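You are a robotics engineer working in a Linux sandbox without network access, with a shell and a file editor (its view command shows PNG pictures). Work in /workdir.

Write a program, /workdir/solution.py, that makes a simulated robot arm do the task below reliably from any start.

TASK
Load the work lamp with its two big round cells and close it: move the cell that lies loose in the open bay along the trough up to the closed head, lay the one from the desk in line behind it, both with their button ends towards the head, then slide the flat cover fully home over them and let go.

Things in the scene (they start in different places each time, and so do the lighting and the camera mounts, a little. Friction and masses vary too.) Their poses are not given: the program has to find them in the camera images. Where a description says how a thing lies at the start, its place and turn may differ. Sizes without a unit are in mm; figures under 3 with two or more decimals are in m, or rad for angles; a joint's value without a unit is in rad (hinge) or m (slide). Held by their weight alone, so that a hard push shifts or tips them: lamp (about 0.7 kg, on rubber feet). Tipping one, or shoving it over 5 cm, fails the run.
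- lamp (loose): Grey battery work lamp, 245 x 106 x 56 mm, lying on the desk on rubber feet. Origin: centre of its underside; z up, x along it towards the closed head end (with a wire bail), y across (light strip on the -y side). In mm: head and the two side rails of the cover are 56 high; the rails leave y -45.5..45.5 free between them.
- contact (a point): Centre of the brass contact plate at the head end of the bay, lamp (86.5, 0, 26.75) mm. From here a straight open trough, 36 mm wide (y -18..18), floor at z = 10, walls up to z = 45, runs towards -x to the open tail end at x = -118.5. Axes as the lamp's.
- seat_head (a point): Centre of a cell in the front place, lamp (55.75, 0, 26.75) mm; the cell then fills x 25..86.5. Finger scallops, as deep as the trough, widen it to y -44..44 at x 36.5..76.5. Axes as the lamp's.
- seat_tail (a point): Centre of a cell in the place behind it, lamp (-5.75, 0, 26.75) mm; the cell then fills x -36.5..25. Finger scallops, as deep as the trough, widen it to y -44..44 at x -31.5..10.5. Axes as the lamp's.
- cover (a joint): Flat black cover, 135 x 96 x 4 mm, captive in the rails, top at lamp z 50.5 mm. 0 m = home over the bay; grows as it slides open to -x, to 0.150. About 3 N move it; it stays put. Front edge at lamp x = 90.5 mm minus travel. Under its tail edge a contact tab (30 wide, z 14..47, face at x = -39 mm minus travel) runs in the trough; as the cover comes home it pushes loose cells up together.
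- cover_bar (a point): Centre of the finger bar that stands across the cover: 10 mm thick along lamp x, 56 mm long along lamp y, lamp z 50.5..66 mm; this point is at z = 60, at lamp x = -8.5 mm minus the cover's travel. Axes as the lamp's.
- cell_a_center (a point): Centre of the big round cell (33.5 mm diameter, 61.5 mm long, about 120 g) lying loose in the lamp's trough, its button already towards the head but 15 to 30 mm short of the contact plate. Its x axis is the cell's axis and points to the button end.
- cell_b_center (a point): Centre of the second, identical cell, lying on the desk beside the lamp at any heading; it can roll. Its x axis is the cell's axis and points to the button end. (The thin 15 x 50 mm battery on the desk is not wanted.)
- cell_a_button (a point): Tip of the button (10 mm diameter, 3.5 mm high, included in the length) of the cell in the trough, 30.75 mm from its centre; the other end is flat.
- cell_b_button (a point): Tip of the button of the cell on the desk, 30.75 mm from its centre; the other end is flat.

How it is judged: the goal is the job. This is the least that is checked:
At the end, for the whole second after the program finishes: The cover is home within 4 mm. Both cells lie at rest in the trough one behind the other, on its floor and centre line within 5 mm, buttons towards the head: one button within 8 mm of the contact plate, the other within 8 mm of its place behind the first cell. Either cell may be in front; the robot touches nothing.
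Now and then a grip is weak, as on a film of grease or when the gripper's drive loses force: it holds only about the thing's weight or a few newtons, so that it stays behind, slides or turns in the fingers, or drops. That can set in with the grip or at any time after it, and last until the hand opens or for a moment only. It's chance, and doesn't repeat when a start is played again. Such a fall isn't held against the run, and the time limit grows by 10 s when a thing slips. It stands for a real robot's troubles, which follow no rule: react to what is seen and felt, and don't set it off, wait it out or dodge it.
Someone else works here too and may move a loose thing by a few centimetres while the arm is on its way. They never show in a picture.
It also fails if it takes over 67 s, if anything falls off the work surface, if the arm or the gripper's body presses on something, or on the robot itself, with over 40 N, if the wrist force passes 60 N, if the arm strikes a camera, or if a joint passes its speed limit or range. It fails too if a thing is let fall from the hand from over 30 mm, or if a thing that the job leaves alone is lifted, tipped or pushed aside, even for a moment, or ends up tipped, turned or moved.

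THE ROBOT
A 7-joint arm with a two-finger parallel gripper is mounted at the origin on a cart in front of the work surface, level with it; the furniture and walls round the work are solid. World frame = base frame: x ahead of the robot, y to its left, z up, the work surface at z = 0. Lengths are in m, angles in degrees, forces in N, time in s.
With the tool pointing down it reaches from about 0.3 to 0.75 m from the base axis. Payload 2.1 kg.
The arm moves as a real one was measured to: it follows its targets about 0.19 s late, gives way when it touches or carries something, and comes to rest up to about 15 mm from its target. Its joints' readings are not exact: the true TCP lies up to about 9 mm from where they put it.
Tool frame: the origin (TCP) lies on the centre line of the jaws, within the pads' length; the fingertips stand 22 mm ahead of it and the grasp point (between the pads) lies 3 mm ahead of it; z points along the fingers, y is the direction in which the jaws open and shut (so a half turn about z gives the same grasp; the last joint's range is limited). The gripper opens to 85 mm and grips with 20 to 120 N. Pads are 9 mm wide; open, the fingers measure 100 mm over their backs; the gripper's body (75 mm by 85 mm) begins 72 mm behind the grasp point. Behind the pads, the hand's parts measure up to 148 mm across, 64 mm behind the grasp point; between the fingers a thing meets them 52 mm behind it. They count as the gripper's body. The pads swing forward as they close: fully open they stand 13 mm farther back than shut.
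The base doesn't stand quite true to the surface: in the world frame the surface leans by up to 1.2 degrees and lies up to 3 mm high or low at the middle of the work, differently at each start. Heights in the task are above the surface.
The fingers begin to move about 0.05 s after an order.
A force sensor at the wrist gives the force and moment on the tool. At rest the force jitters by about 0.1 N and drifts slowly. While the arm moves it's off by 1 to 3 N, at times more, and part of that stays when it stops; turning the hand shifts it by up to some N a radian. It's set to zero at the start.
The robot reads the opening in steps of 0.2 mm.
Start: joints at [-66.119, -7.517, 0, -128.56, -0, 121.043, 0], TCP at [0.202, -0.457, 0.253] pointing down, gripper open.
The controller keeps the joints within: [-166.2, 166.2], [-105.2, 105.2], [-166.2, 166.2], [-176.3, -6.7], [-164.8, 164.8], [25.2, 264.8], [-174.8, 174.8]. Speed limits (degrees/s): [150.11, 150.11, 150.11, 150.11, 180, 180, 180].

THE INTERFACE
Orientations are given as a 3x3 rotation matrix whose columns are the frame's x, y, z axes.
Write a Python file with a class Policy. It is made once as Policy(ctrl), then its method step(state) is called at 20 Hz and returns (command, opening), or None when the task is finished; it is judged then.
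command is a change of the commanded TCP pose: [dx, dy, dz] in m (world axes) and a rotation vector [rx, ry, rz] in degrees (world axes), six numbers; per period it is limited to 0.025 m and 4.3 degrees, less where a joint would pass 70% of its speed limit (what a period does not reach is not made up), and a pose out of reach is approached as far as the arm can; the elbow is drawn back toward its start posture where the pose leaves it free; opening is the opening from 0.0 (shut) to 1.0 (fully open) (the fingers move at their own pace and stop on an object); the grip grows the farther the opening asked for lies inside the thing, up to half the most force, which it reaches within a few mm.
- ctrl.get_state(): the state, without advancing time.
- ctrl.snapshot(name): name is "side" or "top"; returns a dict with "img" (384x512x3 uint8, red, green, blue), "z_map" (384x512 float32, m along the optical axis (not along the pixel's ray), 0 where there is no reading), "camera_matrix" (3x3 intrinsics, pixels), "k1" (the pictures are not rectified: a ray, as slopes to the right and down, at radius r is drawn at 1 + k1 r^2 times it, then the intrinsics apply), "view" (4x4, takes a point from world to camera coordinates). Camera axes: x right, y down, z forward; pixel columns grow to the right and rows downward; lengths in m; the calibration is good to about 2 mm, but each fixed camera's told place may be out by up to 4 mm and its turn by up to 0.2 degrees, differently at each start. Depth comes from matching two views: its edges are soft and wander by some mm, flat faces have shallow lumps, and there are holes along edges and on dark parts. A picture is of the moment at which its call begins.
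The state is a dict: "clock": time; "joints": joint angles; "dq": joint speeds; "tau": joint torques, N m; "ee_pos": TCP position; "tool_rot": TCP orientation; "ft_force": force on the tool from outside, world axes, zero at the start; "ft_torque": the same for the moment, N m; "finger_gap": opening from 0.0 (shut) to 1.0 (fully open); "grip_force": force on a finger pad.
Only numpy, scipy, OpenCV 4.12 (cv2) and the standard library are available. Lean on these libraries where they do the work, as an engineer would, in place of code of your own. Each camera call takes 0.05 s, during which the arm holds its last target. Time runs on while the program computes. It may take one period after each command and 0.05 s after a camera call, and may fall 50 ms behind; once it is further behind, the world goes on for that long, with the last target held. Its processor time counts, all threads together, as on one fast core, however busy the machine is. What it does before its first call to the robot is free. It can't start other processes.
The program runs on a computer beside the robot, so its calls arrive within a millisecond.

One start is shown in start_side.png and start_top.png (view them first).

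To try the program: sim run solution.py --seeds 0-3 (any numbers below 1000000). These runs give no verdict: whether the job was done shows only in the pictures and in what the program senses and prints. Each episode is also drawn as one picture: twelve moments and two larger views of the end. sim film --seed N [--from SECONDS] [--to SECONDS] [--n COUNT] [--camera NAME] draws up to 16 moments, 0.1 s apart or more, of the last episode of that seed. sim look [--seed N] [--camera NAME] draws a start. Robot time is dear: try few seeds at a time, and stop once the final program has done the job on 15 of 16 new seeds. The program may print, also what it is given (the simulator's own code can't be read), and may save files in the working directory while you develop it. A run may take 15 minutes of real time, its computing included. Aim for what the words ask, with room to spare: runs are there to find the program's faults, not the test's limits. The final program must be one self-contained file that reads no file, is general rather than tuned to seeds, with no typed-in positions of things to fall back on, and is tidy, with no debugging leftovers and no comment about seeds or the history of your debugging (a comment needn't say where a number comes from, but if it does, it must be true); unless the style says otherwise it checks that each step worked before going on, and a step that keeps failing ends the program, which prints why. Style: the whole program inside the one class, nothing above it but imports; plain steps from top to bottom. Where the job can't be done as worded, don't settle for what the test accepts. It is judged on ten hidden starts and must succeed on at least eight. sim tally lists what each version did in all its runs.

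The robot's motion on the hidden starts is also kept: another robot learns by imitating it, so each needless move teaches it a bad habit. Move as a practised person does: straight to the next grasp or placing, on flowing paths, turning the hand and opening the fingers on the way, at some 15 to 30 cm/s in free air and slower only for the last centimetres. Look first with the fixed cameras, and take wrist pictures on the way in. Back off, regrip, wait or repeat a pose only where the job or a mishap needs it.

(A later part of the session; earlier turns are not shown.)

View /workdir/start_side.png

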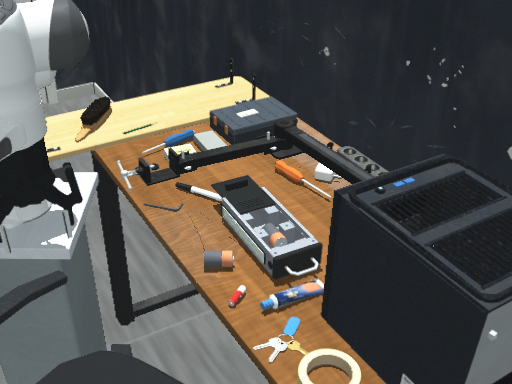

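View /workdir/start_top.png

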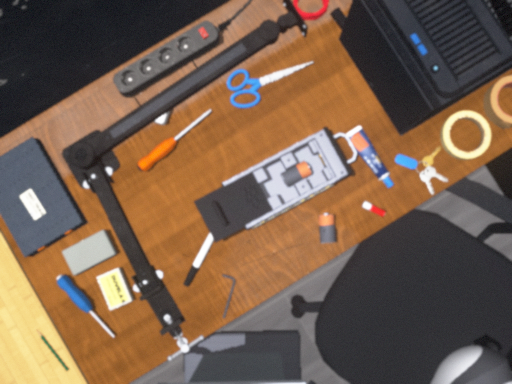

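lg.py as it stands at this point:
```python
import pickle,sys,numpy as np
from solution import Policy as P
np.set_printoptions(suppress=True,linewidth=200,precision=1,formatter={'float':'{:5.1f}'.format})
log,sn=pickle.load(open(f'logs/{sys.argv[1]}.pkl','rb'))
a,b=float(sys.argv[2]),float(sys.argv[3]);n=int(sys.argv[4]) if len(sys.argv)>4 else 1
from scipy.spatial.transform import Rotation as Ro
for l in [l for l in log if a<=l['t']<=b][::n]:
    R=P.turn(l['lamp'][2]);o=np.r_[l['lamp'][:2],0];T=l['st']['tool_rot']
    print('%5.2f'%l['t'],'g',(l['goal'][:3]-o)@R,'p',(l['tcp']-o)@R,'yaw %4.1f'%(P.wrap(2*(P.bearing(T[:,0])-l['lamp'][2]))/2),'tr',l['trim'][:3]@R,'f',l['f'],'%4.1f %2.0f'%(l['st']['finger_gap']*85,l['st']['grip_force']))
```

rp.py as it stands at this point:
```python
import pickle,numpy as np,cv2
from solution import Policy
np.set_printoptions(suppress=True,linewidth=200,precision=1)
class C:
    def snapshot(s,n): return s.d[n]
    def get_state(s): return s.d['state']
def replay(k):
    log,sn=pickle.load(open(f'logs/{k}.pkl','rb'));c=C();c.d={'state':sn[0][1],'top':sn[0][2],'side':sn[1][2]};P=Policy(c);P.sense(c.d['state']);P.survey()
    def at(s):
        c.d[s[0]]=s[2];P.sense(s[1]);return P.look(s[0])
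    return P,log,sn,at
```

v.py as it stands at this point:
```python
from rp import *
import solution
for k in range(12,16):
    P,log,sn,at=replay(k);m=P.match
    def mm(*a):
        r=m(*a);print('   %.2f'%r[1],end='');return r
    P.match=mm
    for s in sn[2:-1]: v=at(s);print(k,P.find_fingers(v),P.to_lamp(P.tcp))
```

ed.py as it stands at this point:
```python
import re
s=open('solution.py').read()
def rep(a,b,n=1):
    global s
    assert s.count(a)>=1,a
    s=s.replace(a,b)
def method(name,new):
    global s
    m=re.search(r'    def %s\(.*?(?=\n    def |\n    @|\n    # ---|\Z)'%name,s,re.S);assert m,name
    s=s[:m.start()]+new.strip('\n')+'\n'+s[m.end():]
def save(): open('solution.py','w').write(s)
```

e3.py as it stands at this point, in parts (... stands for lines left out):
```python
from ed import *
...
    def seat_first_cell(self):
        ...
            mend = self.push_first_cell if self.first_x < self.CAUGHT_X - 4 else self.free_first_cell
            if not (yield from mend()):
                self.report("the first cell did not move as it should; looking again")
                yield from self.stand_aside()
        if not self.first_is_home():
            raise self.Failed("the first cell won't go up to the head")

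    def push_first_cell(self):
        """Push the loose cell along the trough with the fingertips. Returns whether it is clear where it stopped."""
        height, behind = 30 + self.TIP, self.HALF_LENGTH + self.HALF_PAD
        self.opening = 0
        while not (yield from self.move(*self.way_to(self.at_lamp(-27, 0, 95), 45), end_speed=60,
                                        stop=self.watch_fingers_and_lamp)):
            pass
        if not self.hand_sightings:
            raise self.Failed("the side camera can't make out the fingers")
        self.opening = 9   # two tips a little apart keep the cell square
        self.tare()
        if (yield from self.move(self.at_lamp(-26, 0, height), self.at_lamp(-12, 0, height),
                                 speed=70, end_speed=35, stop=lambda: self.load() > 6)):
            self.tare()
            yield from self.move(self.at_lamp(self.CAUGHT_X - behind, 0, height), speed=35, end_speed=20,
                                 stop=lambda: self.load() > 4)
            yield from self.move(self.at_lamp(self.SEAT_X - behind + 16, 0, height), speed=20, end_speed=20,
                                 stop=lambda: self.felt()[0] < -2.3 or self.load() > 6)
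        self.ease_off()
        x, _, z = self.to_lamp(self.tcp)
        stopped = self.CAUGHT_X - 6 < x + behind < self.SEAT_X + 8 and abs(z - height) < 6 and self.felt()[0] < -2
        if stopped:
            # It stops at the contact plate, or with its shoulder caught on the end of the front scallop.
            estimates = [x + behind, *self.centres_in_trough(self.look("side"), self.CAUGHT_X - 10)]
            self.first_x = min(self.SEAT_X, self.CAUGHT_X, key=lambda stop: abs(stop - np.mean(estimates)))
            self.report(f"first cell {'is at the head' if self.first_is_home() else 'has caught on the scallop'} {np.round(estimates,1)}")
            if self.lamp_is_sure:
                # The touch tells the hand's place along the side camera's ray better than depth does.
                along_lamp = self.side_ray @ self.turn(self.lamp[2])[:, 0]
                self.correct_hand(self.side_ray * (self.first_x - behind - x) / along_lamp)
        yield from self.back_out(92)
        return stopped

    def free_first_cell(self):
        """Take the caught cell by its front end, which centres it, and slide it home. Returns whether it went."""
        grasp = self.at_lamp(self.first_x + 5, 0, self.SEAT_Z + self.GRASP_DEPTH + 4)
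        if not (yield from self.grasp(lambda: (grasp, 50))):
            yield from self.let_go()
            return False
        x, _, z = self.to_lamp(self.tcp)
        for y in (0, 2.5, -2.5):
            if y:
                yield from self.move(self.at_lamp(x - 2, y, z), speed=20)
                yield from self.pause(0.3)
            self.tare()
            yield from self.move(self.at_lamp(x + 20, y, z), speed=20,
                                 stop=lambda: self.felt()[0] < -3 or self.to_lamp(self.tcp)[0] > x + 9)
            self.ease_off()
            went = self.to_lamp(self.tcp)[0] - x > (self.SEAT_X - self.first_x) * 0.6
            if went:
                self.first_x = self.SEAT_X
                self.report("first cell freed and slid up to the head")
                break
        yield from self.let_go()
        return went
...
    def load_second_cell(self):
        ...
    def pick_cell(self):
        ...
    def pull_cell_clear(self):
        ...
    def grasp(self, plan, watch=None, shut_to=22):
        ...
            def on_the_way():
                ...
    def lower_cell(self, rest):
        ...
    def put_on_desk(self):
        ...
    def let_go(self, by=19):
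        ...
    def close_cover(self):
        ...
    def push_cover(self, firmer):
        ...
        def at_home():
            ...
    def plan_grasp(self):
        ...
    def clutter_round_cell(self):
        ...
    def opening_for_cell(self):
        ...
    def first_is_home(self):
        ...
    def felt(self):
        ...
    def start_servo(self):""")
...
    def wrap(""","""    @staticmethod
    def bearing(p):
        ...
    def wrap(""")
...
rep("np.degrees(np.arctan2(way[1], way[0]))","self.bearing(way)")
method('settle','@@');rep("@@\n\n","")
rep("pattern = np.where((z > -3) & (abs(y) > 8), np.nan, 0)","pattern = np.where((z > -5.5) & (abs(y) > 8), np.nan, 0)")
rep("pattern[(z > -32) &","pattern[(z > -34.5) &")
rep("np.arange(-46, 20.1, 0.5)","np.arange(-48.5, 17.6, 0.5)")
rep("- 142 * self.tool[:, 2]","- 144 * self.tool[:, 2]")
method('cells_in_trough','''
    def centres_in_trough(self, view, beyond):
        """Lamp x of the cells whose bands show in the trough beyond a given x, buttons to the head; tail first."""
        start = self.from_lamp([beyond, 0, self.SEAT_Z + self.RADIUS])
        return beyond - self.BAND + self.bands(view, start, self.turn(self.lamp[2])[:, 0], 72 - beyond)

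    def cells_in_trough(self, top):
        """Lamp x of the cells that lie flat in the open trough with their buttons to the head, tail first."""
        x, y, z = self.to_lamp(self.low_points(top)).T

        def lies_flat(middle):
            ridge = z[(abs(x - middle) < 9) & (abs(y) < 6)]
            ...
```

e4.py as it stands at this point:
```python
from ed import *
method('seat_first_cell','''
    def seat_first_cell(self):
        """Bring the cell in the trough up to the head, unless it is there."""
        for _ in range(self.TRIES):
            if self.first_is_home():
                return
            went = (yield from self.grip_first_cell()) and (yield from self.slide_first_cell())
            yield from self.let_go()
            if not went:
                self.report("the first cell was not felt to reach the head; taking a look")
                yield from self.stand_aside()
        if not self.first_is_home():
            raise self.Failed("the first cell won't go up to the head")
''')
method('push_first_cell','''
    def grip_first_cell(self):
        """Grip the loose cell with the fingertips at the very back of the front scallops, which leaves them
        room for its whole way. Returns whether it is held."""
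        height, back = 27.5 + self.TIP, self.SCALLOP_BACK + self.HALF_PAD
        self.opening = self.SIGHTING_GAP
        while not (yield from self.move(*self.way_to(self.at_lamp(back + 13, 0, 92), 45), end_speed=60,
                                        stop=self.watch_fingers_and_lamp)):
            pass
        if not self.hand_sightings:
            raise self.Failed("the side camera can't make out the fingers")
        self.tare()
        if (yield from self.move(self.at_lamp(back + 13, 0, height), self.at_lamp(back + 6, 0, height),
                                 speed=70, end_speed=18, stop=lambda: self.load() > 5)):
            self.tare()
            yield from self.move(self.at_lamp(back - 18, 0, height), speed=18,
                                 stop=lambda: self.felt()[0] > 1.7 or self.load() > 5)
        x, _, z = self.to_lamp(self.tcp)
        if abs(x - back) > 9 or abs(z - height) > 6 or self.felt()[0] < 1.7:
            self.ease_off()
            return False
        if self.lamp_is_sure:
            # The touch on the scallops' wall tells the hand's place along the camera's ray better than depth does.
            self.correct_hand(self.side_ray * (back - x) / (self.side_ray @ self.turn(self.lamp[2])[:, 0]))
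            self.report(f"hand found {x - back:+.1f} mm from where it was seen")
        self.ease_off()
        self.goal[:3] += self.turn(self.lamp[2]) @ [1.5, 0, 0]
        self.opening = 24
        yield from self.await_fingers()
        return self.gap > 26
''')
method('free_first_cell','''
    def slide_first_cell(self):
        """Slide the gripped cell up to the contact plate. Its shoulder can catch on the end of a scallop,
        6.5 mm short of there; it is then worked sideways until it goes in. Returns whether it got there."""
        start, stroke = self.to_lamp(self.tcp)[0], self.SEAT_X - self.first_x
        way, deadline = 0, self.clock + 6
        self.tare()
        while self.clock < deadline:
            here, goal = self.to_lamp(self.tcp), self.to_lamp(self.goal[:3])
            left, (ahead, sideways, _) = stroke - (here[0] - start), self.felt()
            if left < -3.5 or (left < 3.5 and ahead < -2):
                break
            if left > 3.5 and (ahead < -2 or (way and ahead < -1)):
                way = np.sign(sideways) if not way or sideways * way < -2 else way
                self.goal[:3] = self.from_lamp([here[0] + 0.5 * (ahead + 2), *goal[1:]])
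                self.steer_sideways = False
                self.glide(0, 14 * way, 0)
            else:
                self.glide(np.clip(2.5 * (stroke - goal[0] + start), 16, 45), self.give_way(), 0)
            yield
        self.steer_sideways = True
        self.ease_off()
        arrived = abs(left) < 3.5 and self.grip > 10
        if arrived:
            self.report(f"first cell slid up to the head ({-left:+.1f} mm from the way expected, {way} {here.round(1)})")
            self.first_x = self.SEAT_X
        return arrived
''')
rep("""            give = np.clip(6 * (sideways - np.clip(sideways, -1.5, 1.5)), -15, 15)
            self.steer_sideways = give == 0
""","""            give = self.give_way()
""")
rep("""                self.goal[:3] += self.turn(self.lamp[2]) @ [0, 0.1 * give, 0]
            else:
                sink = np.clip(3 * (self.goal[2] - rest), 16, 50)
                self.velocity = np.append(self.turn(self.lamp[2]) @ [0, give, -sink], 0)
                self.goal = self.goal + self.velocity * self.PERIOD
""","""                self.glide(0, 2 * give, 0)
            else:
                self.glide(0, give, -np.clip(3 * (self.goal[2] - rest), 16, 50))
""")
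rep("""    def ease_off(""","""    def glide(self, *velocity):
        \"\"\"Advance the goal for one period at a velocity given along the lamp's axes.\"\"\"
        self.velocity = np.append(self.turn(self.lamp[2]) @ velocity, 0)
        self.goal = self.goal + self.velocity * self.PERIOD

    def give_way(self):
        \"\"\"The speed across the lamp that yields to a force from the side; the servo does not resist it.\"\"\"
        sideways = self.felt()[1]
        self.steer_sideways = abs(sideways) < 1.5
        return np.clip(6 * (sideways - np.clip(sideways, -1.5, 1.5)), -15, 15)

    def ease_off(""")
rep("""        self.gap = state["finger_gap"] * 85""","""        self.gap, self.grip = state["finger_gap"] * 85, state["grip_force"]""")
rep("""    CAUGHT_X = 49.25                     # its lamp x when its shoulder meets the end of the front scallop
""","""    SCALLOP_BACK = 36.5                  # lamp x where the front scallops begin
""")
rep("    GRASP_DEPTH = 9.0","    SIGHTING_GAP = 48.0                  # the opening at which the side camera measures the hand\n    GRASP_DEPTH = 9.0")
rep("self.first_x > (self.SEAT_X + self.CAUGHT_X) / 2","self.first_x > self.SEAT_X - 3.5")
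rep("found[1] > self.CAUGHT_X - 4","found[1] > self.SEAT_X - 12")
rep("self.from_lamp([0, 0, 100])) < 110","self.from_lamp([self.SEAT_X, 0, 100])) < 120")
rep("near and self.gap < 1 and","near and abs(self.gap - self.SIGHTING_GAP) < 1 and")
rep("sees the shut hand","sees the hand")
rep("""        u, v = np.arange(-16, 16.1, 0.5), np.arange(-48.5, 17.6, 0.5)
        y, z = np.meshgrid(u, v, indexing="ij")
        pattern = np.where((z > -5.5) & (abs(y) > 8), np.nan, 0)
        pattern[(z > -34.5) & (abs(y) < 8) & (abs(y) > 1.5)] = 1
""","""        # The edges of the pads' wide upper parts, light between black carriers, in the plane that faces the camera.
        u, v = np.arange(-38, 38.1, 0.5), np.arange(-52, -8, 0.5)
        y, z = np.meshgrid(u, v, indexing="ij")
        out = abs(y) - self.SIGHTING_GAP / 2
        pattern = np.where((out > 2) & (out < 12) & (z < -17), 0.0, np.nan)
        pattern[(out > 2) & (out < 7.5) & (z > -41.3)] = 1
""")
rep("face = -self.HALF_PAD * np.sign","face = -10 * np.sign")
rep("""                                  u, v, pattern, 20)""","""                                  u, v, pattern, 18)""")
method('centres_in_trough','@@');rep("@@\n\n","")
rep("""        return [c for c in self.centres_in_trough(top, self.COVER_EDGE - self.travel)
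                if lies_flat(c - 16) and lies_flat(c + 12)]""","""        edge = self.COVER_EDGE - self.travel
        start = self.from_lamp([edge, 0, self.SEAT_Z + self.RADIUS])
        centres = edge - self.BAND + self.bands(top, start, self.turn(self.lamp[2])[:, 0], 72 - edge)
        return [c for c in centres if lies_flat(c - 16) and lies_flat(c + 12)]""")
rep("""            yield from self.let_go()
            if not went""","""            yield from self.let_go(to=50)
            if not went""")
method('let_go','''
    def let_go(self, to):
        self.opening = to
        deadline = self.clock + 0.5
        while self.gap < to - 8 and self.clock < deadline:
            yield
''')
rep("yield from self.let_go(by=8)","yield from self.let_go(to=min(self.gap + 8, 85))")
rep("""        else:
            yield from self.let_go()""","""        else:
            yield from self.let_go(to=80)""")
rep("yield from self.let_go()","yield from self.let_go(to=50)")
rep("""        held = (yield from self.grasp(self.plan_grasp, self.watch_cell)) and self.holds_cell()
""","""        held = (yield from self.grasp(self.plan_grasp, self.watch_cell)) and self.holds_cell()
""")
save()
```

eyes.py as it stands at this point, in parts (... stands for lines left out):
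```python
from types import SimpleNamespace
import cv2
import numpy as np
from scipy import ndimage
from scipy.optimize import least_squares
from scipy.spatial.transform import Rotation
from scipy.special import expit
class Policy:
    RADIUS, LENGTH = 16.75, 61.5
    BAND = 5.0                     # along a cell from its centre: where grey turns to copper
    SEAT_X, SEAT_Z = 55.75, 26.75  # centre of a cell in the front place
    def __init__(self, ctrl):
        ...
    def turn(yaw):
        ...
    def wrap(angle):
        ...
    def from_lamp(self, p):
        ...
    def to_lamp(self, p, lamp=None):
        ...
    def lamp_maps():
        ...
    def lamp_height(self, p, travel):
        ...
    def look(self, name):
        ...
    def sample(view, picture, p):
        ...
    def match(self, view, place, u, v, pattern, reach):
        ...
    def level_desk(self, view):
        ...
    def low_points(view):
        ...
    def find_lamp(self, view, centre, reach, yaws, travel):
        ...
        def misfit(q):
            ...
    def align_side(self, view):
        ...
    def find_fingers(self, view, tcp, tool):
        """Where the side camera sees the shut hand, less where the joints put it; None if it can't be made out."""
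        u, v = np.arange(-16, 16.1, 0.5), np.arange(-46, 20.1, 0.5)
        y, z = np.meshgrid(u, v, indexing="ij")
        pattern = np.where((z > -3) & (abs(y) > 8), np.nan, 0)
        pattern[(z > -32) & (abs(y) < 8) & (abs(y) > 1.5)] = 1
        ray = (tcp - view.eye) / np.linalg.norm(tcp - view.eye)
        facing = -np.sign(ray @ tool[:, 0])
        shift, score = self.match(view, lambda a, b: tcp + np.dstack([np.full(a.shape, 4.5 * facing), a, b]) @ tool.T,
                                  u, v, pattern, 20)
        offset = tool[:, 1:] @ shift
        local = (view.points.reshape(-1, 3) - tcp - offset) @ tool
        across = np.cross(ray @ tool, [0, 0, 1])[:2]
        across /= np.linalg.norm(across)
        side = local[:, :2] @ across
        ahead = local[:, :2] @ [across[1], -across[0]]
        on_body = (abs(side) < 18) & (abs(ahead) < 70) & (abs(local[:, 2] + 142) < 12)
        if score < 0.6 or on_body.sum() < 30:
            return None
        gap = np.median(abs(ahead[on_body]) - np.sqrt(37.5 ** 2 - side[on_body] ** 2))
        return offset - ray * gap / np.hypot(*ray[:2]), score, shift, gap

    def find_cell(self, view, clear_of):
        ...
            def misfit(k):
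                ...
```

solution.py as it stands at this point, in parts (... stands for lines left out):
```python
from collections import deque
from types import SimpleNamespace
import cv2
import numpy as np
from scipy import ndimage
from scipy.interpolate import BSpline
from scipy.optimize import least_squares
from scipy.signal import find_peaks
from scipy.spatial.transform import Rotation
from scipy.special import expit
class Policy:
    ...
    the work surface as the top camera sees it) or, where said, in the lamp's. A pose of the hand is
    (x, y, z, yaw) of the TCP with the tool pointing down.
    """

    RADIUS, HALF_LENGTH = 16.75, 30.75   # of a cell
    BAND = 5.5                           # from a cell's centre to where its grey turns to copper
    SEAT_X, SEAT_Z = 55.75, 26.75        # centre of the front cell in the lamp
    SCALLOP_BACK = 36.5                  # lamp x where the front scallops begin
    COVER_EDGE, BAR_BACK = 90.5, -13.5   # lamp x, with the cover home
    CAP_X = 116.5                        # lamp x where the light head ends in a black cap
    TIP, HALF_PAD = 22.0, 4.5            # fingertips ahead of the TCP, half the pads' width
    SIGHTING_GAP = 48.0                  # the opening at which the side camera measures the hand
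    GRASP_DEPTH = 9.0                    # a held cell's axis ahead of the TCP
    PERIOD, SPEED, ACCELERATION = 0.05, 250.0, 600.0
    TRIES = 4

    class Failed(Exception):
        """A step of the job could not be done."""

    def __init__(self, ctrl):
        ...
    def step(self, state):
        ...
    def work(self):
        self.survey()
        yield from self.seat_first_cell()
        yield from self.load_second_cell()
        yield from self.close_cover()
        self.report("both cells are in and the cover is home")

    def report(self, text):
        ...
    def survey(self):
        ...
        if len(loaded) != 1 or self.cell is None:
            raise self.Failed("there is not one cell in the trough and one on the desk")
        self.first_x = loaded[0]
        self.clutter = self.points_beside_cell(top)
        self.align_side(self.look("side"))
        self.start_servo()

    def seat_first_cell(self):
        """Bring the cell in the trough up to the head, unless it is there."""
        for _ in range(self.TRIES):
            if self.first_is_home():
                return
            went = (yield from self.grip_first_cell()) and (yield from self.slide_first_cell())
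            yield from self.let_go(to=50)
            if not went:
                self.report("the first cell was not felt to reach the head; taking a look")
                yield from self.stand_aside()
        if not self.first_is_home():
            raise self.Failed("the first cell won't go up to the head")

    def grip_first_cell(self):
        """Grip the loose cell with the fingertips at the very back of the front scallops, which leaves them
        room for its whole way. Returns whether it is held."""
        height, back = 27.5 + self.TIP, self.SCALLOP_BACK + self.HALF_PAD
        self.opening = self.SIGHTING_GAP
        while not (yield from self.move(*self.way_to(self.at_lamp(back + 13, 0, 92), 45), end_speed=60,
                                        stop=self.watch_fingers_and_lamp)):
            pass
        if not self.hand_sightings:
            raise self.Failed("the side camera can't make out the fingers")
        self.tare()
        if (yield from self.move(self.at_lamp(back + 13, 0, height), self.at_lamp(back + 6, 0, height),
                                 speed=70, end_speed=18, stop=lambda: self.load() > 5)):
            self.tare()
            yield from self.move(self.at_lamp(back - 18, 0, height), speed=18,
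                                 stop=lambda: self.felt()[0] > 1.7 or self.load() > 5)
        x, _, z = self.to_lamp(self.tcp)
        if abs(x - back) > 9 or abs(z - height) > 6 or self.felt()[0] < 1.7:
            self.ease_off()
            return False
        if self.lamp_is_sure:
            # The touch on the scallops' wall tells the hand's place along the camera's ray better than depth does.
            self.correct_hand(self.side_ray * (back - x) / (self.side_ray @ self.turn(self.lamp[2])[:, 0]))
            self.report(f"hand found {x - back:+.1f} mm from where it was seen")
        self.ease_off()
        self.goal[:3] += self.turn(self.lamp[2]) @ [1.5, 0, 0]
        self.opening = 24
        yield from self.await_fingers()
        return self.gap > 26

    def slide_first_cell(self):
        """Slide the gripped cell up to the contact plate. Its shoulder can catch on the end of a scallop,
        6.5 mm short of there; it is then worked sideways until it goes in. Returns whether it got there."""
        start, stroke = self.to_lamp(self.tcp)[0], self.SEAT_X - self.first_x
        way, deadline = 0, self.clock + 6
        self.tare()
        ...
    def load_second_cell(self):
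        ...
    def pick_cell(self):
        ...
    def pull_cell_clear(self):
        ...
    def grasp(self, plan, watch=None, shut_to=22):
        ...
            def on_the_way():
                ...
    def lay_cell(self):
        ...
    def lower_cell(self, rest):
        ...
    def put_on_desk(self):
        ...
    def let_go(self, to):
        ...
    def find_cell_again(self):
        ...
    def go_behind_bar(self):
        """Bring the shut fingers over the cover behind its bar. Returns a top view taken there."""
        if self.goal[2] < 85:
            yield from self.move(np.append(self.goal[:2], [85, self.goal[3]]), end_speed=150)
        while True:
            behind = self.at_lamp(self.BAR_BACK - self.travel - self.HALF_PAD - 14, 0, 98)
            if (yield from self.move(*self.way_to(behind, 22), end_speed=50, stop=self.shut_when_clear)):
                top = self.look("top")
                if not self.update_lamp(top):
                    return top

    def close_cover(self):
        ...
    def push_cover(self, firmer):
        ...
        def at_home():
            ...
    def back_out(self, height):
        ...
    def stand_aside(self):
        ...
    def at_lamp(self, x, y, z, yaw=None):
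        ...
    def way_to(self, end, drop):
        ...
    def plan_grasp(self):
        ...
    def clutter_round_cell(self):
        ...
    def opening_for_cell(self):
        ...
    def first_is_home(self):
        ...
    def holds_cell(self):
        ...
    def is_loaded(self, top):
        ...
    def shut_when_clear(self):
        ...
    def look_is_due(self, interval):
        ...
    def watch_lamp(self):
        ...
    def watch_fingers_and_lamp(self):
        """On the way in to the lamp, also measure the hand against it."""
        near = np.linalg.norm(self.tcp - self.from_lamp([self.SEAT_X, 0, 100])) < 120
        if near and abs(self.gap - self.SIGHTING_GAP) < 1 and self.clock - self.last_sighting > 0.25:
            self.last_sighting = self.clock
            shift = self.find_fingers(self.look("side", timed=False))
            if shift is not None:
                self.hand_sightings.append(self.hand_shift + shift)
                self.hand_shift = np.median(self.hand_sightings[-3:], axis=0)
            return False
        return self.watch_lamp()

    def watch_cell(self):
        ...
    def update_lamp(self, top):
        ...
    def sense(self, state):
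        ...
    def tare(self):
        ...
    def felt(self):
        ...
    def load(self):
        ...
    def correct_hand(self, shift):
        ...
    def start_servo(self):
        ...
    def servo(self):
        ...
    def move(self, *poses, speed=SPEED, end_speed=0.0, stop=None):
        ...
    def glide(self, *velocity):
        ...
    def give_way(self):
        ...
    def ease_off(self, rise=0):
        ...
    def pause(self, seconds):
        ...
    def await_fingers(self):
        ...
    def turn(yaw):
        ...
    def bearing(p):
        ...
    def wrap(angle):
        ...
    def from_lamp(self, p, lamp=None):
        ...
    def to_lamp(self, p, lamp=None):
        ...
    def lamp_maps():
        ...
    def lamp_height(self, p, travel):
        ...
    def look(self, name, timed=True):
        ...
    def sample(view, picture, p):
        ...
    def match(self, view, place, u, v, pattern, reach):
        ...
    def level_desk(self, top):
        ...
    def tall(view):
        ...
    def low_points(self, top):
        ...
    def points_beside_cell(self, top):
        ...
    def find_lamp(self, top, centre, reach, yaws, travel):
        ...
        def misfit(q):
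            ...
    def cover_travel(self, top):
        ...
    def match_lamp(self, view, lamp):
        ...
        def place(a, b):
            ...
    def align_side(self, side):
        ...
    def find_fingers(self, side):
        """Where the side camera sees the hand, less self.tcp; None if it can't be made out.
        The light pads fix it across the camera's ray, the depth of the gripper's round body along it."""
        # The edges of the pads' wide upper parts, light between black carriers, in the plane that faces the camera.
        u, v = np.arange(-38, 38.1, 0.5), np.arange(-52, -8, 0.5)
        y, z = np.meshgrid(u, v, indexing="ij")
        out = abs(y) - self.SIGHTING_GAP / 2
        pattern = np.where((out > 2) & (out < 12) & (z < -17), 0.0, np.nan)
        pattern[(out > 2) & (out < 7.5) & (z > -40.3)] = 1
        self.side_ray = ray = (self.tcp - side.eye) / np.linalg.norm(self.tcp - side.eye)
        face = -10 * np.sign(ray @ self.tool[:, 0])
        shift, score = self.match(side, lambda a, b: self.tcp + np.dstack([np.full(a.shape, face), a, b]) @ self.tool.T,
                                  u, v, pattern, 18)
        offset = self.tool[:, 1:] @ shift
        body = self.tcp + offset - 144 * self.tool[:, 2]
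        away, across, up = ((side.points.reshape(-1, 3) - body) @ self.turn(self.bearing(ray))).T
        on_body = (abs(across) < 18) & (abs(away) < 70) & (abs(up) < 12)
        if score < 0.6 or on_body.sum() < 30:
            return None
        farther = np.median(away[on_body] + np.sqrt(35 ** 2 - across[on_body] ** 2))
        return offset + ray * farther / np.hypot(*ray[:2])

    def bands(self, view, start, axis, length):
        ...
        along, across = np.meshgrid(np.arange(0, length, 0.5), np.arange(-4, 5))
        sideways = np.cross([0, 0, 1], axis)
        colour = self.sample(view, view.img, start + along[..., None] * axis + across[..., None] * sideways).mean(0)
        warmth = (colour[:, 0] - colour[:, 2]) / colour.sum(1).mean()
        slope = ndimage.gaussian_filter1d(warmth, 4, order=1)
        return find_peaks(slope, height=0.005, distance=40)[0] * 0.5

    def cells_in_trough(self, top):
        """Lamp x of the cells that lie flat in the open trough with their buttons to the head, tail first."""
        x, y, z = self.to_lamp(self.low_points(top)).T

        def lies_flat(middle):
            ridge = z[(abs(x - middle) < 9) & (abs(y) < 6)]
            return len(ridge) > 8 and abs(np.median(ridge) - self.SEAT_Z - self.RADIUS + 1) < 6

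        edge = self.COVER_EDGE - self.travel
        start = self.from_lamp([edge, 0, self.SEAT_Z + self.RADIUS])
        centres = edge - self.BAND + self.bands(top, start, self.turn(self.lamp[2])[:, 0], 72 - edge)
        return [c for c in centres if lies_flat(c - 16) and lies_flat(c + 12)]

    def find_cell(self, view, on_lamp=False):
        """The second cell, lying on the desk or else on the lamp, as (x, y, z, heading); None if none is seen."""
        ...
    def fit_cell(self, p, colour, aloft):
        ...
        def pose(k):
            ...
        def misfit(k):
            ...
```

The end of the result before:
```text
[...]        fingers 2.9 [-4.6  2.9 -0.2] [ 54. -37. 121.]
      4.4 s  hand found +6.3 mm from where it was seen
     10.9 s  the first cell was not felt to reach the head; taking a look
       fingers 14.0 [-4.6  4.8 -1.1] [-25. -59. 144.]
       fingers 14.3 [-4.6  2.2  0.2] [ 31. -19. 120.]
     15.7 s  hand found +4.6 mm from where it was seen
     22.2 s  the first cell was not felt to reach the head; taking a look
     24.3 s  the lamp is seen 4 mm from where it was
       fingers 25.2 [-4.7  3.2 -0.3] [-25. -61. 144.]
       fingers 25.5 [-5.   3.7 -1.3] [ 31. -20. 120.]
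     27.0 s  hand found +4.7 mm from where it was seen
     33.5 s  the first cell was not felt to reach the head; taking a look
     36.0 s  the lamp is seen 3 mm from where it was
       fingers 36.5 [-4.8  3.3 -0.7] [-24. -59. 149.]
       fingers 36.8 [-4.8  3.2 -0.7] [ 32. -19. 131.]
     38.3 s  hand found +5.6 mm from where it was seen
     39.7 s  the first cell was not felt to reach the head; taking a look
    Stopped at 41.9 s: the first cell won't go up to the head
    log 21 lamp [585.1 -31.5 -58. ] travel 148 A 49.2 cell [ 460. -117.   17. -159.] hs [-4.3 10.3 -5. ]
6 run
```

```bash
cd /workdir; python3 lg.py 18 3.6 8 2; echo; python3 lg.py 18 15.5 19 3; echo;python3 lg.py 16 3.5 4.3
```

```text
 3.62 g [ 53.6   0.1  60.5] p [ 54.9  -0.9  74.8] yaw -0.4 tr [  6.1   9.5   1.8] f [ -0.6  -1.3  -0.6] 47.9  0
 3.72 g [ 52.1   0.0  53.7] p [ 56.0  -0.4  69.6] yaw -0.4 tr [  5.7   9.3   1.4] f [ -0.6  -0.4  -0.5] 47.9  0
 3.82 g [ 48.1   0.0  49.6] p [ 55.8   0.4  63.4] yaw -0.3 tr [  5.3   9.1   1.0] f [ -0.1  -0.9  -1.0] 47.9  0
 3.92 g [ 47.0   0.0  49.5] p [ 54.7   1.4  56.7] yaw -0.1 tr [  4.9   8.6   0.8] f [ -0.2  -0.8  -1.4] 47.9  0
 4.02 g [ 45.2  -0.0  49.5] p [ 52.6   2.5  51.6] yaw  0.1 tr [  4.1   7.7   0.8] f [ -0.4   0.5  -0.2] 47.9  0
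 4.12 g [ 43.4  -0.0  49.5] p [ 50.8   3.5  49.6] yaw  0.4 tr [  2.9   6.6   0.8] f [ -0.7  -0.1   0.1] 47.9  0
 4.22 g [ 41.6  -0.0  49.5] p [ 49.7   4.6  49.4] yaw  0.5 tr [  1.5   5.3   0.6] f [ -0.2   0.1   0.5] 47.9  0
 4.32 g [ 39.8  -0.0  49.5] p [ 48.6   5.4  48.9] yaw  0.6 tr [ -0.0   3.7   0.8] f [ -0.2  -0.3   0.6] 47.9  0
 4.42 g [ 38.0  -0.0  49.5] p [ 46.8   5.6  47.5] yaw  0.6 tr [ -1.3   2.3   1.6] f [ -0.2   0.3   1.0] 47.9  0
 4.52 g [ 36.2  -0.0  49.5] p [ 46.5   5.6  47.3] yaw  0.6 tr [ -3.1   0.9   2.3] f [  1.2   0.0   1.9] 47.9  1
 4.62 g [ 42.5   7.9  43.9] p [ 40.9   7.8  44.0] yaw  0.4 tr [ -5.6  -0.4   2.6] f [  2.7   1.1   0.5] 47.9  2
 4.72 g [ 42.5   7.9  43.9] p [ 41.9   5.4  44.1] yaw  0.1 tr [ -8.6  -0.5   2.9] f [  0.1  -6.2   3.6] 34.7  4
 4.82 g [ 42.5   7.9  43.9] p [ 42.2   4.4  45.0] yaw -0.3 tr [ -9.4   0.4   2.6] f [ -0.0  -1.1  -1.0] 29.0 60
 4.92 g [ 44.8   7.9  43.9] p [ 41.7   4.3  44.7] yaw -0.5 tr [ -8.3   1.4   2.4] f [  1.1   1.5   1.4] 29.0 61
 5.02 g [ 49.2   7.9  43.9] p [ 41.7   4.3  44.7] yaw -0.7 tr [ -7.8   1.8   2.2] f [  0.8   1.7   1.3] 29.0 61
 5.12 g [ 53.5   8.0  43.9] p [ 41.9   4.2  44.8] yaw -0.9 tr [ -7.3   1.8   2.0] f [ -0.8   1.6   1.5] 29.0 61
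 5.22 g [ 56.7   8.5  43.9] p [ 42.4   4.1  44.8] yaw -1.0 tr [ -5.9   1.8   1.7] f [ -1.5   2.5   0.1] 29.0 60
 5.32 g [ 59.1   9.4  43.9] p [ 44.0   3.5  44.9] yaw -0.9 tr [ -3.4   1.8   1.5] f [ -1.4   3.0  -2.0] 29.0 60
 5.42 g [ 61.0  10.4  43.9] p [ 47.7   2.6  44.9] yaw -0.8 tr [ -1.1   1.8   1.2] f [ -1.3   3.6  -2.4] 29.0 60
 5.52 g [ 62.6  11.1  43.9] p [ 52.3   3.0  44.9] yaw -0.7 tr [  0.5   1.8   0.9] f [ -1.4   2.2  -1.1] 29.0 60
 5.62 g [ 64.2  11.9  43.9] p [ 57.0   4.1  45.0] yaw -0.6 tr [  1.3   1.8   0.7] f [ -0.8   2.7  -1.6] 29.0 60
 5.72 g [ 60.8  12.8  43.9] p [ 60.9   5.1  45.0] yaw -0.4 tr [  1.5   1.8   0.4] f [ -2.0   1.4   0.9] 29.0 60
 5.82 g [ 61.1  14.2  43.9] p [ 61.2   5.2  45.0] yaw -0.2 tr [  2.7   1.8   0.1] f [ -2.2   0.7   0.8] 29.0 60
 5.92 g [ 61.3  15.6  43.9] p [ 61.2   5.4  45.0] yaw -0.2 tr [  3.7   1.8  -0.1] f [ -1.9   0.5   0.5] 29.0 60
 6.02 g [ 61.0  17.0  43.9] p [ 61.3   5.5  45.0] yaw -0.1 tr [  3.6   1.8  -0.4] f [ -2.6   0.2   0.5] 29.0 60
 6.12 g [ 61.1  18.4  43.9] p [ 61.4   5.6  45.0] yaw -0.0 tr [  3.3   1.8  -0.7] f [ -2.7  -0.4   0.8] 29.0 60
 6.22 g [ 61.2  19.8  43.9] p [ 61.5   5.8  45.0] yaw  0.0 tr [  3.1   1.8  -1.0] f [ -2.5  -1.2   1.4] 29.0 60
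 6.32 g [ 61.2  21.2  43.9] p [ 61.5   5.9  45.0] yaw  0.1 tr [  3.0   1.8  -1.3] f [ -2.6  -1.9   1.6] 29.0 60
 6.42 g [ 61.2  21.2  43.9] p [ 61.5   6.1  45.0] yaw  0.1 tr [  2.9   1.8  -1.6] f [ -2.6  -2.3   2.0] 29.0 60
 6.52 g [ 61.3  19.8  43.9] p [ 61.6   6.2  45.0] yaw  0.1 tr [  2.8   1.8  -1.9] f [ -2.6  -2.6   2.5] 29.0 60
 6.62 g [ 61.2  18.4  43.9] p [ 61.5   6.1  45.0] yaw  0.1 tr [  2.7   1.8  -2.1] f [ -2.7  -2.6   3.6] 29.0 60
 6.72 g [ 61.2  17.0  43.9] p [ 61.6   6.1  44.9] yaw  0.1 tr [  2.5   1.8  -2.4] f [ -2.7  -2.7   4.8] 29.0 60
 6.82 g [ 61.1  15.6  43.9] p [ 61.6   6.0  44.9] yaw  0.1 tr [  2.3   1.8  -2.6] f [ -3.0  -2.5   5.4] 29.0 61
 6.92 g [ 61.1  14.2  43.9] p [ 61.6   6.0  44.8] yaw  0.1 tr [  2.2   1.8  -2.9] f [ -3.1  -2.6   5.9] 29.0 61
 7.02 g [ 61.0  12.8  43.9] p [ 61.6   6.0  44.8] yaw  0.1 tr [  2.1   1.8  -3.1] f [ -3.2  -2.5   6.3] 29.0 61
 7.12 g [ 61.0  11.4  43.9] p [ 61.6   6.0  44.8] yaw  0.1 tr [  1.9   1.8  -3.3] f [ -3.3  -2.6   6.4] 29.0 61
 7.22 g [ 61.0  10.0  43.9] p [ 61.7   5.9  44.8] yaw  0.1 tr [  1.7   1.8  -3.6] f [ -3.3  -2.6   6.3] 29.0 61
 7.32 g [ 61.1   8.6  43.9] p [ 61.6   5.9  44.8] yaw  0.1 tr [  1.5   1.8  -3.8] f [ -3.1  -1.6   5.9] 29.0 61
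 7.42 g [ 61.0   7.2  43.9] p [ 61.6   5.8  44.8] yaw  0.1 tr [  1.3   1.8  -4.0] f [ -3.2  -1.6   6.2] 29.0 61
 7.52 g [ 60.9   5.8  43.9] p [ 61.6   5.7  44.8] yaw  0.0 tr [  1.2   1.8  -4.3] f [ -3.3  -1.0   6.2] 29.0 61
 7.62 g [ 61.0   4.4  43.9] p [ 61.5   5.5  44.8] yaw  0.0 tr [  1.1   1.8  -4.5] f [ -2.9  -0.7   6.0] 29.0 61
 7.72 g [ 60.9   3.0  43.9] p [ 61.4   5.4  44.8] yaw -0.0 tr [  1.0   1.8  -4.7] f [ -3.1  -0.1   5.9] 29.0 61
 7.82 g [ 60.8   1.6  43.9] p [ 61.3   5.3  44.7] yaw -0.0 tr [  0.9   1.8  -4.9] f [ -3.0   0.3   5.7] 29.0 61
 7.92 g [ 60.9   0.2  43.9] p [ 61.3   5.1  44.7] yaw -0.0 tr [  0.7   1.8  -5.1] f [ -2.8   1.1   5.6] 29.0 61

15.52 g [ 40.7  -0.0  49.5] p [ 48.6   0.4  49.6] yaw -0.1 tr [  4.0   6.7   0.6] f [  0.4  -0.4  -0.9] 47.9  0
15.67 g [ 42.5   4.7  47.2] p [ 41.0   4.7  47.2] yaw  0.4 tr [  2.9   5.2   0.4] f [  3.6  -2.4  -0.4] 47.9  2
15.82 g [ 42.5   4.7  47.2] p [ 41.5   4.4  47.1] yaw  0.7 tr [  0.2   4.6   0.4] f [  1.2  -2.4   2.0] 34.7  2
15.97 g [ 42.5   4.7  47.2] p [ 41.6   4.1  47.9] yaw  0.7 tr [  0.0   4.8  -0.2] f [  0.4  -1.7   0.4] 28.0 59
16.12 g [ 44.9   4.7  47.2] p [ 41.6   4.1  47.9] yaw  0.7 tr [  1.0   5.0  -0.4] f [  0.2   1.0  -0.3] 28.0 59
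16.27 g [ 47.3   4.7  47.2] p [ 41.7   4.1  47.9] yaw  0.7 tr [  1.7   5.3  -0.7] f [ -0.3   1.1  -0.2] 28.0 59
16.42 g [ 49.7   4.7  47.2] p [ 41.8   4.1  47.9] yaw  0.7 tr [  3.6   5.7  -1.0] f [ -1.2   1.2  -0.2] 28.0 59
16.57 g [ 41.6   6.1  47.2] p [ 41.9   4.0  47.9] yaw  0.7 tr [  6.6   5.7  -1.3] f [ -2.7   1.9  -0.4] 28.0 59
16.72 g [ 42.0   8.2  47.2] p [ 41.8   4.1  47.9] yaw  0.6 tr [  9.4   5.7  -1.6] f [ -1.7   1.1  -0.4] 28.0 59
16.87 g [ 42.0  10.3  47.2] p [ 41.8   4.1  47.9] yaw  0.4 tr [  9.0   5.7  -1.9] f [ -1.7   0.6   0.2] 28.0 59
17.02 g [ 41.7  12.4  47.2] p [ 41.8   4.1  47.9] yaw  0.3 tr [  8.8   5.7  -2.2] f [ -2.1   0.5   0.6] 28.0 60
17.17 g [ 41.9  14.5  47.2] p [ 41.8   4.2  47.9] yaw  0.2 tr [  9.0   5.7  -2.5] f [ -1.8  -0.5   1.1] 28.0 60
17.32 g [ 41.7  15.2  47.2] p [ 41.8   4.3  47.9] yaw  0.1 tr [  9.0   5.7  -2.8] f [ -2.2  -2.1   2.0] 28.0 60
17.47 g [ 41.7  13.1  47.2] p [ 41.8   4.3  47.9] yaw  0.1 tr [  9.0   5.7  -3.1] f [ -2.2  -2.8   2.2] 28.0 60
17.62 g [ 41.7  11.0  47.2] p [ 41.8   4.3  47.9] yaw  0.0 tr [  8.8   5.7  -3.4] f [ -2.2  -2.8   2.2] 28.0 60
17.77 g [ 41.6   8.9  47.2] p [ 41.8   4.3  47.9] yaw  0.0 tr [  8.8   5.7  -3.7] f [ -2.4  -2.6   2.2] 28.0 60
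17.92 g [ 41.6   6.8  47.2] p [ 41.8   4.3  47.9] yaw  0.0 tr [  8.8   5.7  -4.0] f [ -2.3  -2.1   2.9] 28.0 60
18.07 g [ 41.5   4.7  47.2] p [ 41.8   4.2  47.8] yaw  0.0 tr [  8.7   5.7  -4.2] f [ -2.6  -2.2   4.6] 28.0 61
18.22 g [ 41.2   2.6  47.2] p [ 41.8   4.2  47.8] yaw  0.0 tr [  8.6   5.7  -4.4] f [ -3.1  -2.9   6.4] 28.0 61
18.37 g [ 41.0   0.5  47.2] p [ 41.8   4.1  47.7] yaw  0.0 tr [  8.4   5.7  -4.7] f [ -3.5  -2.0   6.6] 28.0 61
18.52 g [ 40.9  -1.6  47.2] p [ 41.7   3.9  47.7] yaw  0.0 tr [  8.1   5.7  -4.9] f [ -3.6  -0.7   6.2] 28.0 61
18.67 g [ 40.9  -3.7  47.2] p [ 41.7   3.7  47.7] yaw -0.0 tr [  7.8   5.7  -5.1] f [ -3.6   0.1   5.9] 28.0 61
18.82 g [ 40.8  -5.8  47.2] p [ 41.6   3.6  47.7] yaw -0.0 tr [  7.4   5.7  -5.3] f [ -3.5   1.1   5.7] 28.0 62
18.97 g [ 40.8  -6.5  47.2] p [ 41.5   3.5  47.7] yaw -0.0 tr [  7.1   5.7  -5.5] f [ -3.4   2.1   5.6] 28.0 62

 3.52 g [ 48.1   0.0  49.6] p [ 55.8   0.5  62.7] yaw -0.4 tr [  6.0   9.0   1.6] f [  0.1  -0.3   0.2] 47.9  0
 3.57 g [ 47.2   0.0  49.5] p [ 55.4   0.9  59.8] yaw -0.3 tr [  5.8   8.8   1.4] f [  0.5   0.5  -0.2] 47.9  0
 3.62 g [ 47.0  -0.0  49.5] p [ 54.8   1.5  56.9] yaw -0.2 tr [  5.6   8.4   1.2] f [ -0.2   0.5  -0.8] 47.9  0
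 3.67 g [ 46.1  -0.0  49.5] p [ 53.7   2.1  54.3] yaw -0.1 tr [  5.3   8.0   1.0] f [ -0.1  -0.5  -0.8] 47.9  0
 3.72 g [ 45.2  -0.0  49.5] p [ 52.5   2.7  52.4] yaw  0.0 tr [  4.9   7.4   0.9] f [ -0.1   0.2   0.2] 47.9  0
 3.77 g [ 44.3  -0.0  49.5] p [ 51.3   3.4  51.1] yaw  0.1 tr [  4.4   6.8   0.8] f [ -0.4  -0.0  -0.2] 47.9  0
 3.82 g [ 43.4  -0.0  49.5] p [ 50.4   3.9  50.5] yaw  0.2 tr [  3.9   6.2   0.6] f [  0.5  -1.0   1.1] 47.9  1
 3.87 g [ 42.5  -0.0  49.5] p [ 50.4   3.9  50.4] yaw  0.3 tr [  3.0   5.7   0.4] f [  0.8  -1.2   1.7] 47.9  1
 3.92 g [ 41.6  -0.0  49.5] p [ 50.5   4.1  50.2] yaw  0.3 tr [  2.0   5.2   0.3] f [  0.2  -0.7   0.4] 47.9  0
 3.97 g [ 40.7  -0.0  49.5] p [ 50.4   4.3  50.0] yaw  0.3 tr [  0.9   4.6   0.2] f [  0.9  -1.0   1.2] 47.9  1
 4.02 g [ 39.8  -0.0  49.5] p [ 50.3   4.5  49.8] yaw  0.4 tr [ -0.1   4.0   0.2] f [  1.5  -1.1   2.1] 47.9  1
 4.07 g [ 38.9  -0.0  49.5] p [ 50.3   4.6  49.6] yaw  0.4 tr [ -1.3   3.4   0.3] f [  1.6  -1.4   2.4] 47.9  1
 4.12 g [ 50.2   4.7  50.9] p [ 50.2   4.7  49.4] yaw  0.4 tr [ -2.5   2.8   0.3] f [  2.2  -1.5   3.7] 47.9  2
 4.17 g [ 50.2   4.7  53.9] p [ 50.1   4.7  49.4] yaw  0.4 tr [ -3.9   2.2   0.3] f [  3.2  -1.5   3.6] 47.9  2
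 4.22 g [ 50.2   4.7  58.4] p [ 50.0   5.5  49.6] yaw  0.5 tr [ -5.4   1.3   0.3] f [  2.9  -0.1   0.7] 49.9  2
 4.27 g [ 50.2   4.7  64.4] p [ 50.4   5.4  49.5] yaw  0.5 tr [ -6.8   0.7   0.4] f [  1.0   0.4   0.4] 49.9  0
```

```bash
cd /workdir; cp solution.py variantB.py; cat > v.py <<'E'
from rp import *
from scipy import ndimage
def lat(P,v,x0,x1,z):
    x,y=np.meshgrid(np.arange(x0,x1,.5),np.arange(-26,26.01,.25));c=P.sample(v,v.img,P.from_lamp(np.dstack([x,y,x*0+z]))).mean(1)
    w=c[:,0]-c[:,2];w=np.clip((w-w[[0,-1]].mean())/(w.max()-w[[0,-1]].mean()),0,.6);return (w*y[:,0]).sum()/w.sum()
for k in (0,1,2,3,4,8,9,10,11):
    P,log,sn,at=replay(k);v=at(sn[0]);out=[(round(P.first_x,1),round(lat(P,v,P.first_x+10,P.first_x+23,30),1))]
    for s in sn[2:]:
        if s[0]=='top' and 6<s[1]['clock']<13.5:
            v=at(s);c=[c for c in P.cells_in_trough(v) if c>20]
            if c: out.append((round(c[0],1),round(lat(P,v,c[0]+10,c[0]+23,30),1)))
    print(k,round(P.lamp[2]),np.array(out).tolist())
E
python3 v.py
```

```text
0 -53 [[30.8, 0.3], [55.8, 1.0], [55.8, 1.0], [55.8, 1.0], [55.8, 1.0], [55.8, 1.0]]
1 -77 [[37.5, -0.5], [54.5, 0.3], [54.5, 0.3], [54.5, 0.2]]
2 -63 [[29.8, 1.1], [54.2, 2.7], [54.2, 2.7], [54.2, 2.7], [54.8, 2.8], [54.8, 2.8]]
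3 -76 [[29.8, -0.1], [49.2, -1.4], [49.2, -1.4], [49.2, -1.5], [49.8, -1.4]]
4 -76 [[35.0, 0.2], [50.0, -1.0], [49.5, -1.0], [50.0, -1.0], [50.0, -1.1]]
8 -71 [[29.2, 1.0], [54.2, 1.8], [54.2, 1.8], [54.2, 1.8], [54.8, 1.8]]
9 -76 [[29.8, -0.1], [50.8, -0.3], [50.8, -0.3], [51.2, -0.4], [51.2, -0.3]]
10 -76 [[35.0, 0.2], [54.5, 1.6], [54.5, 1.6], [54.5, 1.6], [55.0, 1.6]]
11 -63 [[29.8, 1.1], [49.8, 0.9], [49.2, 0.9], [49.8, 0.9], [49.8, 0.9]]
```

```bash
cd /workdir; cat > e5.py <<'E'
from ed import *
method('seat_first_cell','''
    def seat_first_cell(self):
        """Bring the cell in the trough up to the head, unless it is there."""
        for _ in range(self.TRIES + 1):
            if self.first_is_home():
                return
            move_it = self.push_first_cell if self.first_x < self.CAUGHT_X - 4 else self.free_first_cell
            if not (yield from move_it()):
                self.report("it is not clear where the first cell has stopped; taking a look")
                yield from self.stand_aside()
        if not self.first_is_home():
            raise self.Failed("the first cell won't go up to the head")
''')
method('grip_first_cell','''
    def push_first_cell(self):
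        """Push the loose cell along the trough with the fingertips. Returns whether it is clear where it stopped."""
        height, behind = 31 + self.TIP, self.HALF_LENGTH + self.HALF_TIP
        self.opening = 0
        while not (yield from self.move(*self.way_to(self.at_lamp(-27, 0, 95), 45), end_speed=60,
                                        stop=self.watch_fingers_and_lamp)):
            pass
        if not self.hand_sightings:
            raise self.Failed("the side camera can't make out the fingers")
        # Two tips a little apart keep the cell square. It tends to the -y wall, so the push leans the other way.
        self.opening = 9
        lean = np.append(self.turn(self.lamp[2])[:, 1] * 1.0, 0.4)
        self.tare()
        if (yield from self.move(self.at_lamp(-26, 0, height), self.at_lamp(-12, 0, height),
                                 speed=70, end_speed=35, stop=lambda: self.load() > 6)):
            self.tare()
            yield from self.move(self.at_lamp(self.first_x - behind, 0, height),
                                 self.at_lamp(self.CAUGHT_X - behind - 2, 0, height) + lean,
                                 speed=35, end_speed=20, stop=lambda: self.load() > 4)
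            yield from self.move(self.at_lamp(self.SEAT_X - behind + 18, 0, height) + lean, speed=20, end_speed=20,
                                 stop=lambda: self.felt()[0] < -2.3 or self.load() > 6)
        self.ease_off()
        x, _, z = self.to_lamp(self.tcp)
        seen = []
        if self.CAUGHT_X - 8 < x + behind < self.SEAT_X + 8 and abs(z - height) < 6 and self.felt()[0] < -2:
            seen = self.centres_in_trough(self.look("side"), self.CAUGHT_X - 10)
        if len(seen):
            # It has stopped at the contact plate, or with its shoulder caught on the end of a front scallop.
            self.first_x = self.SEAT_X if seen[-1] > 52.7 else self.CAUGHT_X
            self.report("first cell pushed up to the head" if self.first_is_home() else "the first cell has caught")
            print(seen, x+behind)
            if self.lamp_is_sure:
                # The touch tells the hand's place along the side camera's ray better than depth does.
                along_lamp = self.side_ray @ self.turn(self.lamp[2])[:, 0]
                self.correct_hand(self.side_ray * (self.first_x - behind - x) / along_lamp)
        yield from self.back_out(92)
        return len(seen) > 0
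''')
method('slide_first_cell','''
    def free_first_cell(self):
        """Take the caught cell by its front half, which centres it, and slide it home. Returns whether it went."""
        went = False
        if (yield from self.grasp(lambda: (self.at_lamp(self.first_x + 4, 0, self.SEAT_Z + 13), 50))):
            x, _, z = self.to_lamp(self.tcp)
            self.tare()
            yield from self.move(self.at_lamp(x + 22, 0.5, z), speed=20,
                                 stop=lambda: self.felt()[0] < -3 or self.to_lamp(self.tcp)[0] > x + 9)
            self.ease_off()
            went = 3.5 < self.to_lamp(self.tcp)[0] - x < 9 and self.grip > self.FIRM_GRIP
        yield from self.let_go(to=50)
        if went:
            self.first_x = self.SEAT_X
            self.report("first cell freed and slid up to the head")
        return went
''')
rep("""    SCALLOP_BACK = 36.5                  # lamp x where the front scallops begin
""","""    CAUGHT_X = 49.25                     # its lamp x when its shoulder meets the end of a front scallop
""")
rep("    SIGHTING_GAP = 48.0                  # the opening at which the side camera measures the hand\n","")
rep("TIP, HALF_PAD = 22.0, 4.5            # fingertips ahead of the TCP, half the pads' width","TIP, HALF_TIP = 22.0, 6.5            # fingertips ahead of the TCP; half their width where they push\n    FIRM_GRIP = 15.0")
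rep("self.HALF_PAD","self.HALF_TIP")
rep("self.from_lamp([self.SEAT_X, 0, 100])) < 120","self.from_lamp([-27, 0, 100])) < 120")
rep("near and abs(self.gap - self.SIGHTING_GAP) < 1 and","near and self.gap < 1 and")
rep("sees the hand","sees the shut hand")
a=s.index("        # The edges of the pads' wide");b=s.index("        self.side_ray = ray")
s=s[:a]+"""        u, v = np.arange(-16, 16.1, 0.5), np.arange(-47, 19.1, 0.5)
        y, z = np.meshgrid(u, v, indexing="ij")
        pattern = np.where((z > -4) & (abs(y) > 8), np.nan, 0)
        pattern[(z > -33) & (abs(y) < 8) & (abs(y) > 1.5)] = 1
"""+s[b:]
rep("face = -10 * np.sign","face = -4.5 * np.sign")
rep("u, v, pattern, 18)","u, v, pattern, 20)")
rep("np.sqrt(35 ** 2","np.sqrt(37.5 ** 2")
rep("""    def cells_in_trough(self, top):""",'''    def centres_in_trough(self, view, beyond):
        """Lamp x of the cells whose bands show in the trough beyond a given x, buttons to the head; tail first."""
        start = self.from_lamp([beyond, 0, self.SEAT_Z + self.RADIUS])
        return beyond - self.BAND + self.bands(view, start, self.turn(self.lamp[2])[:, 0], 72 - beyond)

    def cells_in_trough(self, top):''')
a=s.index("        edge = self.COVER_EDGE - self.travel\n        start");b=s.index("        return [c for c in centres")
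s=s[:a]+"        centres = self.centres_in_trough(top, self.COVER_EDGE - self.travel)\n"+s[b:]
save()
E
python3 e5.py; cat > v.py <<'E'
from rp import *
from scipy import ndimage
from scipy.signal import find_peaks
def arc(P,v,A):
    a,x=np.meshgrid(np.radians(np.arange(-A,A+1,3)),np.arange(20,72,.25),indexing='ij');c=P.sample(v,v.img,P.from_lamp(np.dstack([x,16.75*np.sin(a),26.75+16.75*np.cos(a)]))).mean(0)
    w=(c[:,0]-c[:,2])/c.sum(1).mean();return x[0,ndimage.gaussian_filter1d(w,10,order=1).argmax()]-5.5
for k,home in ((0,1),(1,1),(2,1),(8,1),(10,1),(3,0),(4,0),(9,0),(11,0)):
    P,log,sn,at=replay(k);v=at(sn[1]);i=[arc(P,v,A)-P.first_x for A in (15,40)]
    s=[s for s in sn if s[0]=='side' and s[1]['clock']>4.5][0];v=at(s);r=np.array([arc(P,v,A) for A in (15,40)])
    print(k,home,round(s[1]['clock'],1),P.centres_in_trough(v,39),r,r-i)
E
python3 v.py
```

```text
0 1 5.5 [56.5] [56.2 56.2] [55.  54.8]
1 1 5.5 [56.5] [56.  56.2] [54.2 54.5]
2 1 5.3 [55.5] [55.5 55.5] [54. 54.]
8 1 5.4 [54.5] [54.5 54.5] [54.2 54.2]
10 1 5.2 [56.] [55.8 56. ] [54.8 54.8]
3 0 5.4 [50.5] [50.2 50.5] [49.2 49. ]
4 0 5.2 [51.] [50.8 50.5] [49.8 49.2]
9 0 5.2 [51.5] [51.5 51.8] [50. 50.]
11 0 4.8 [50.5] [50.2 50. ] [48.8 48.5]
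```

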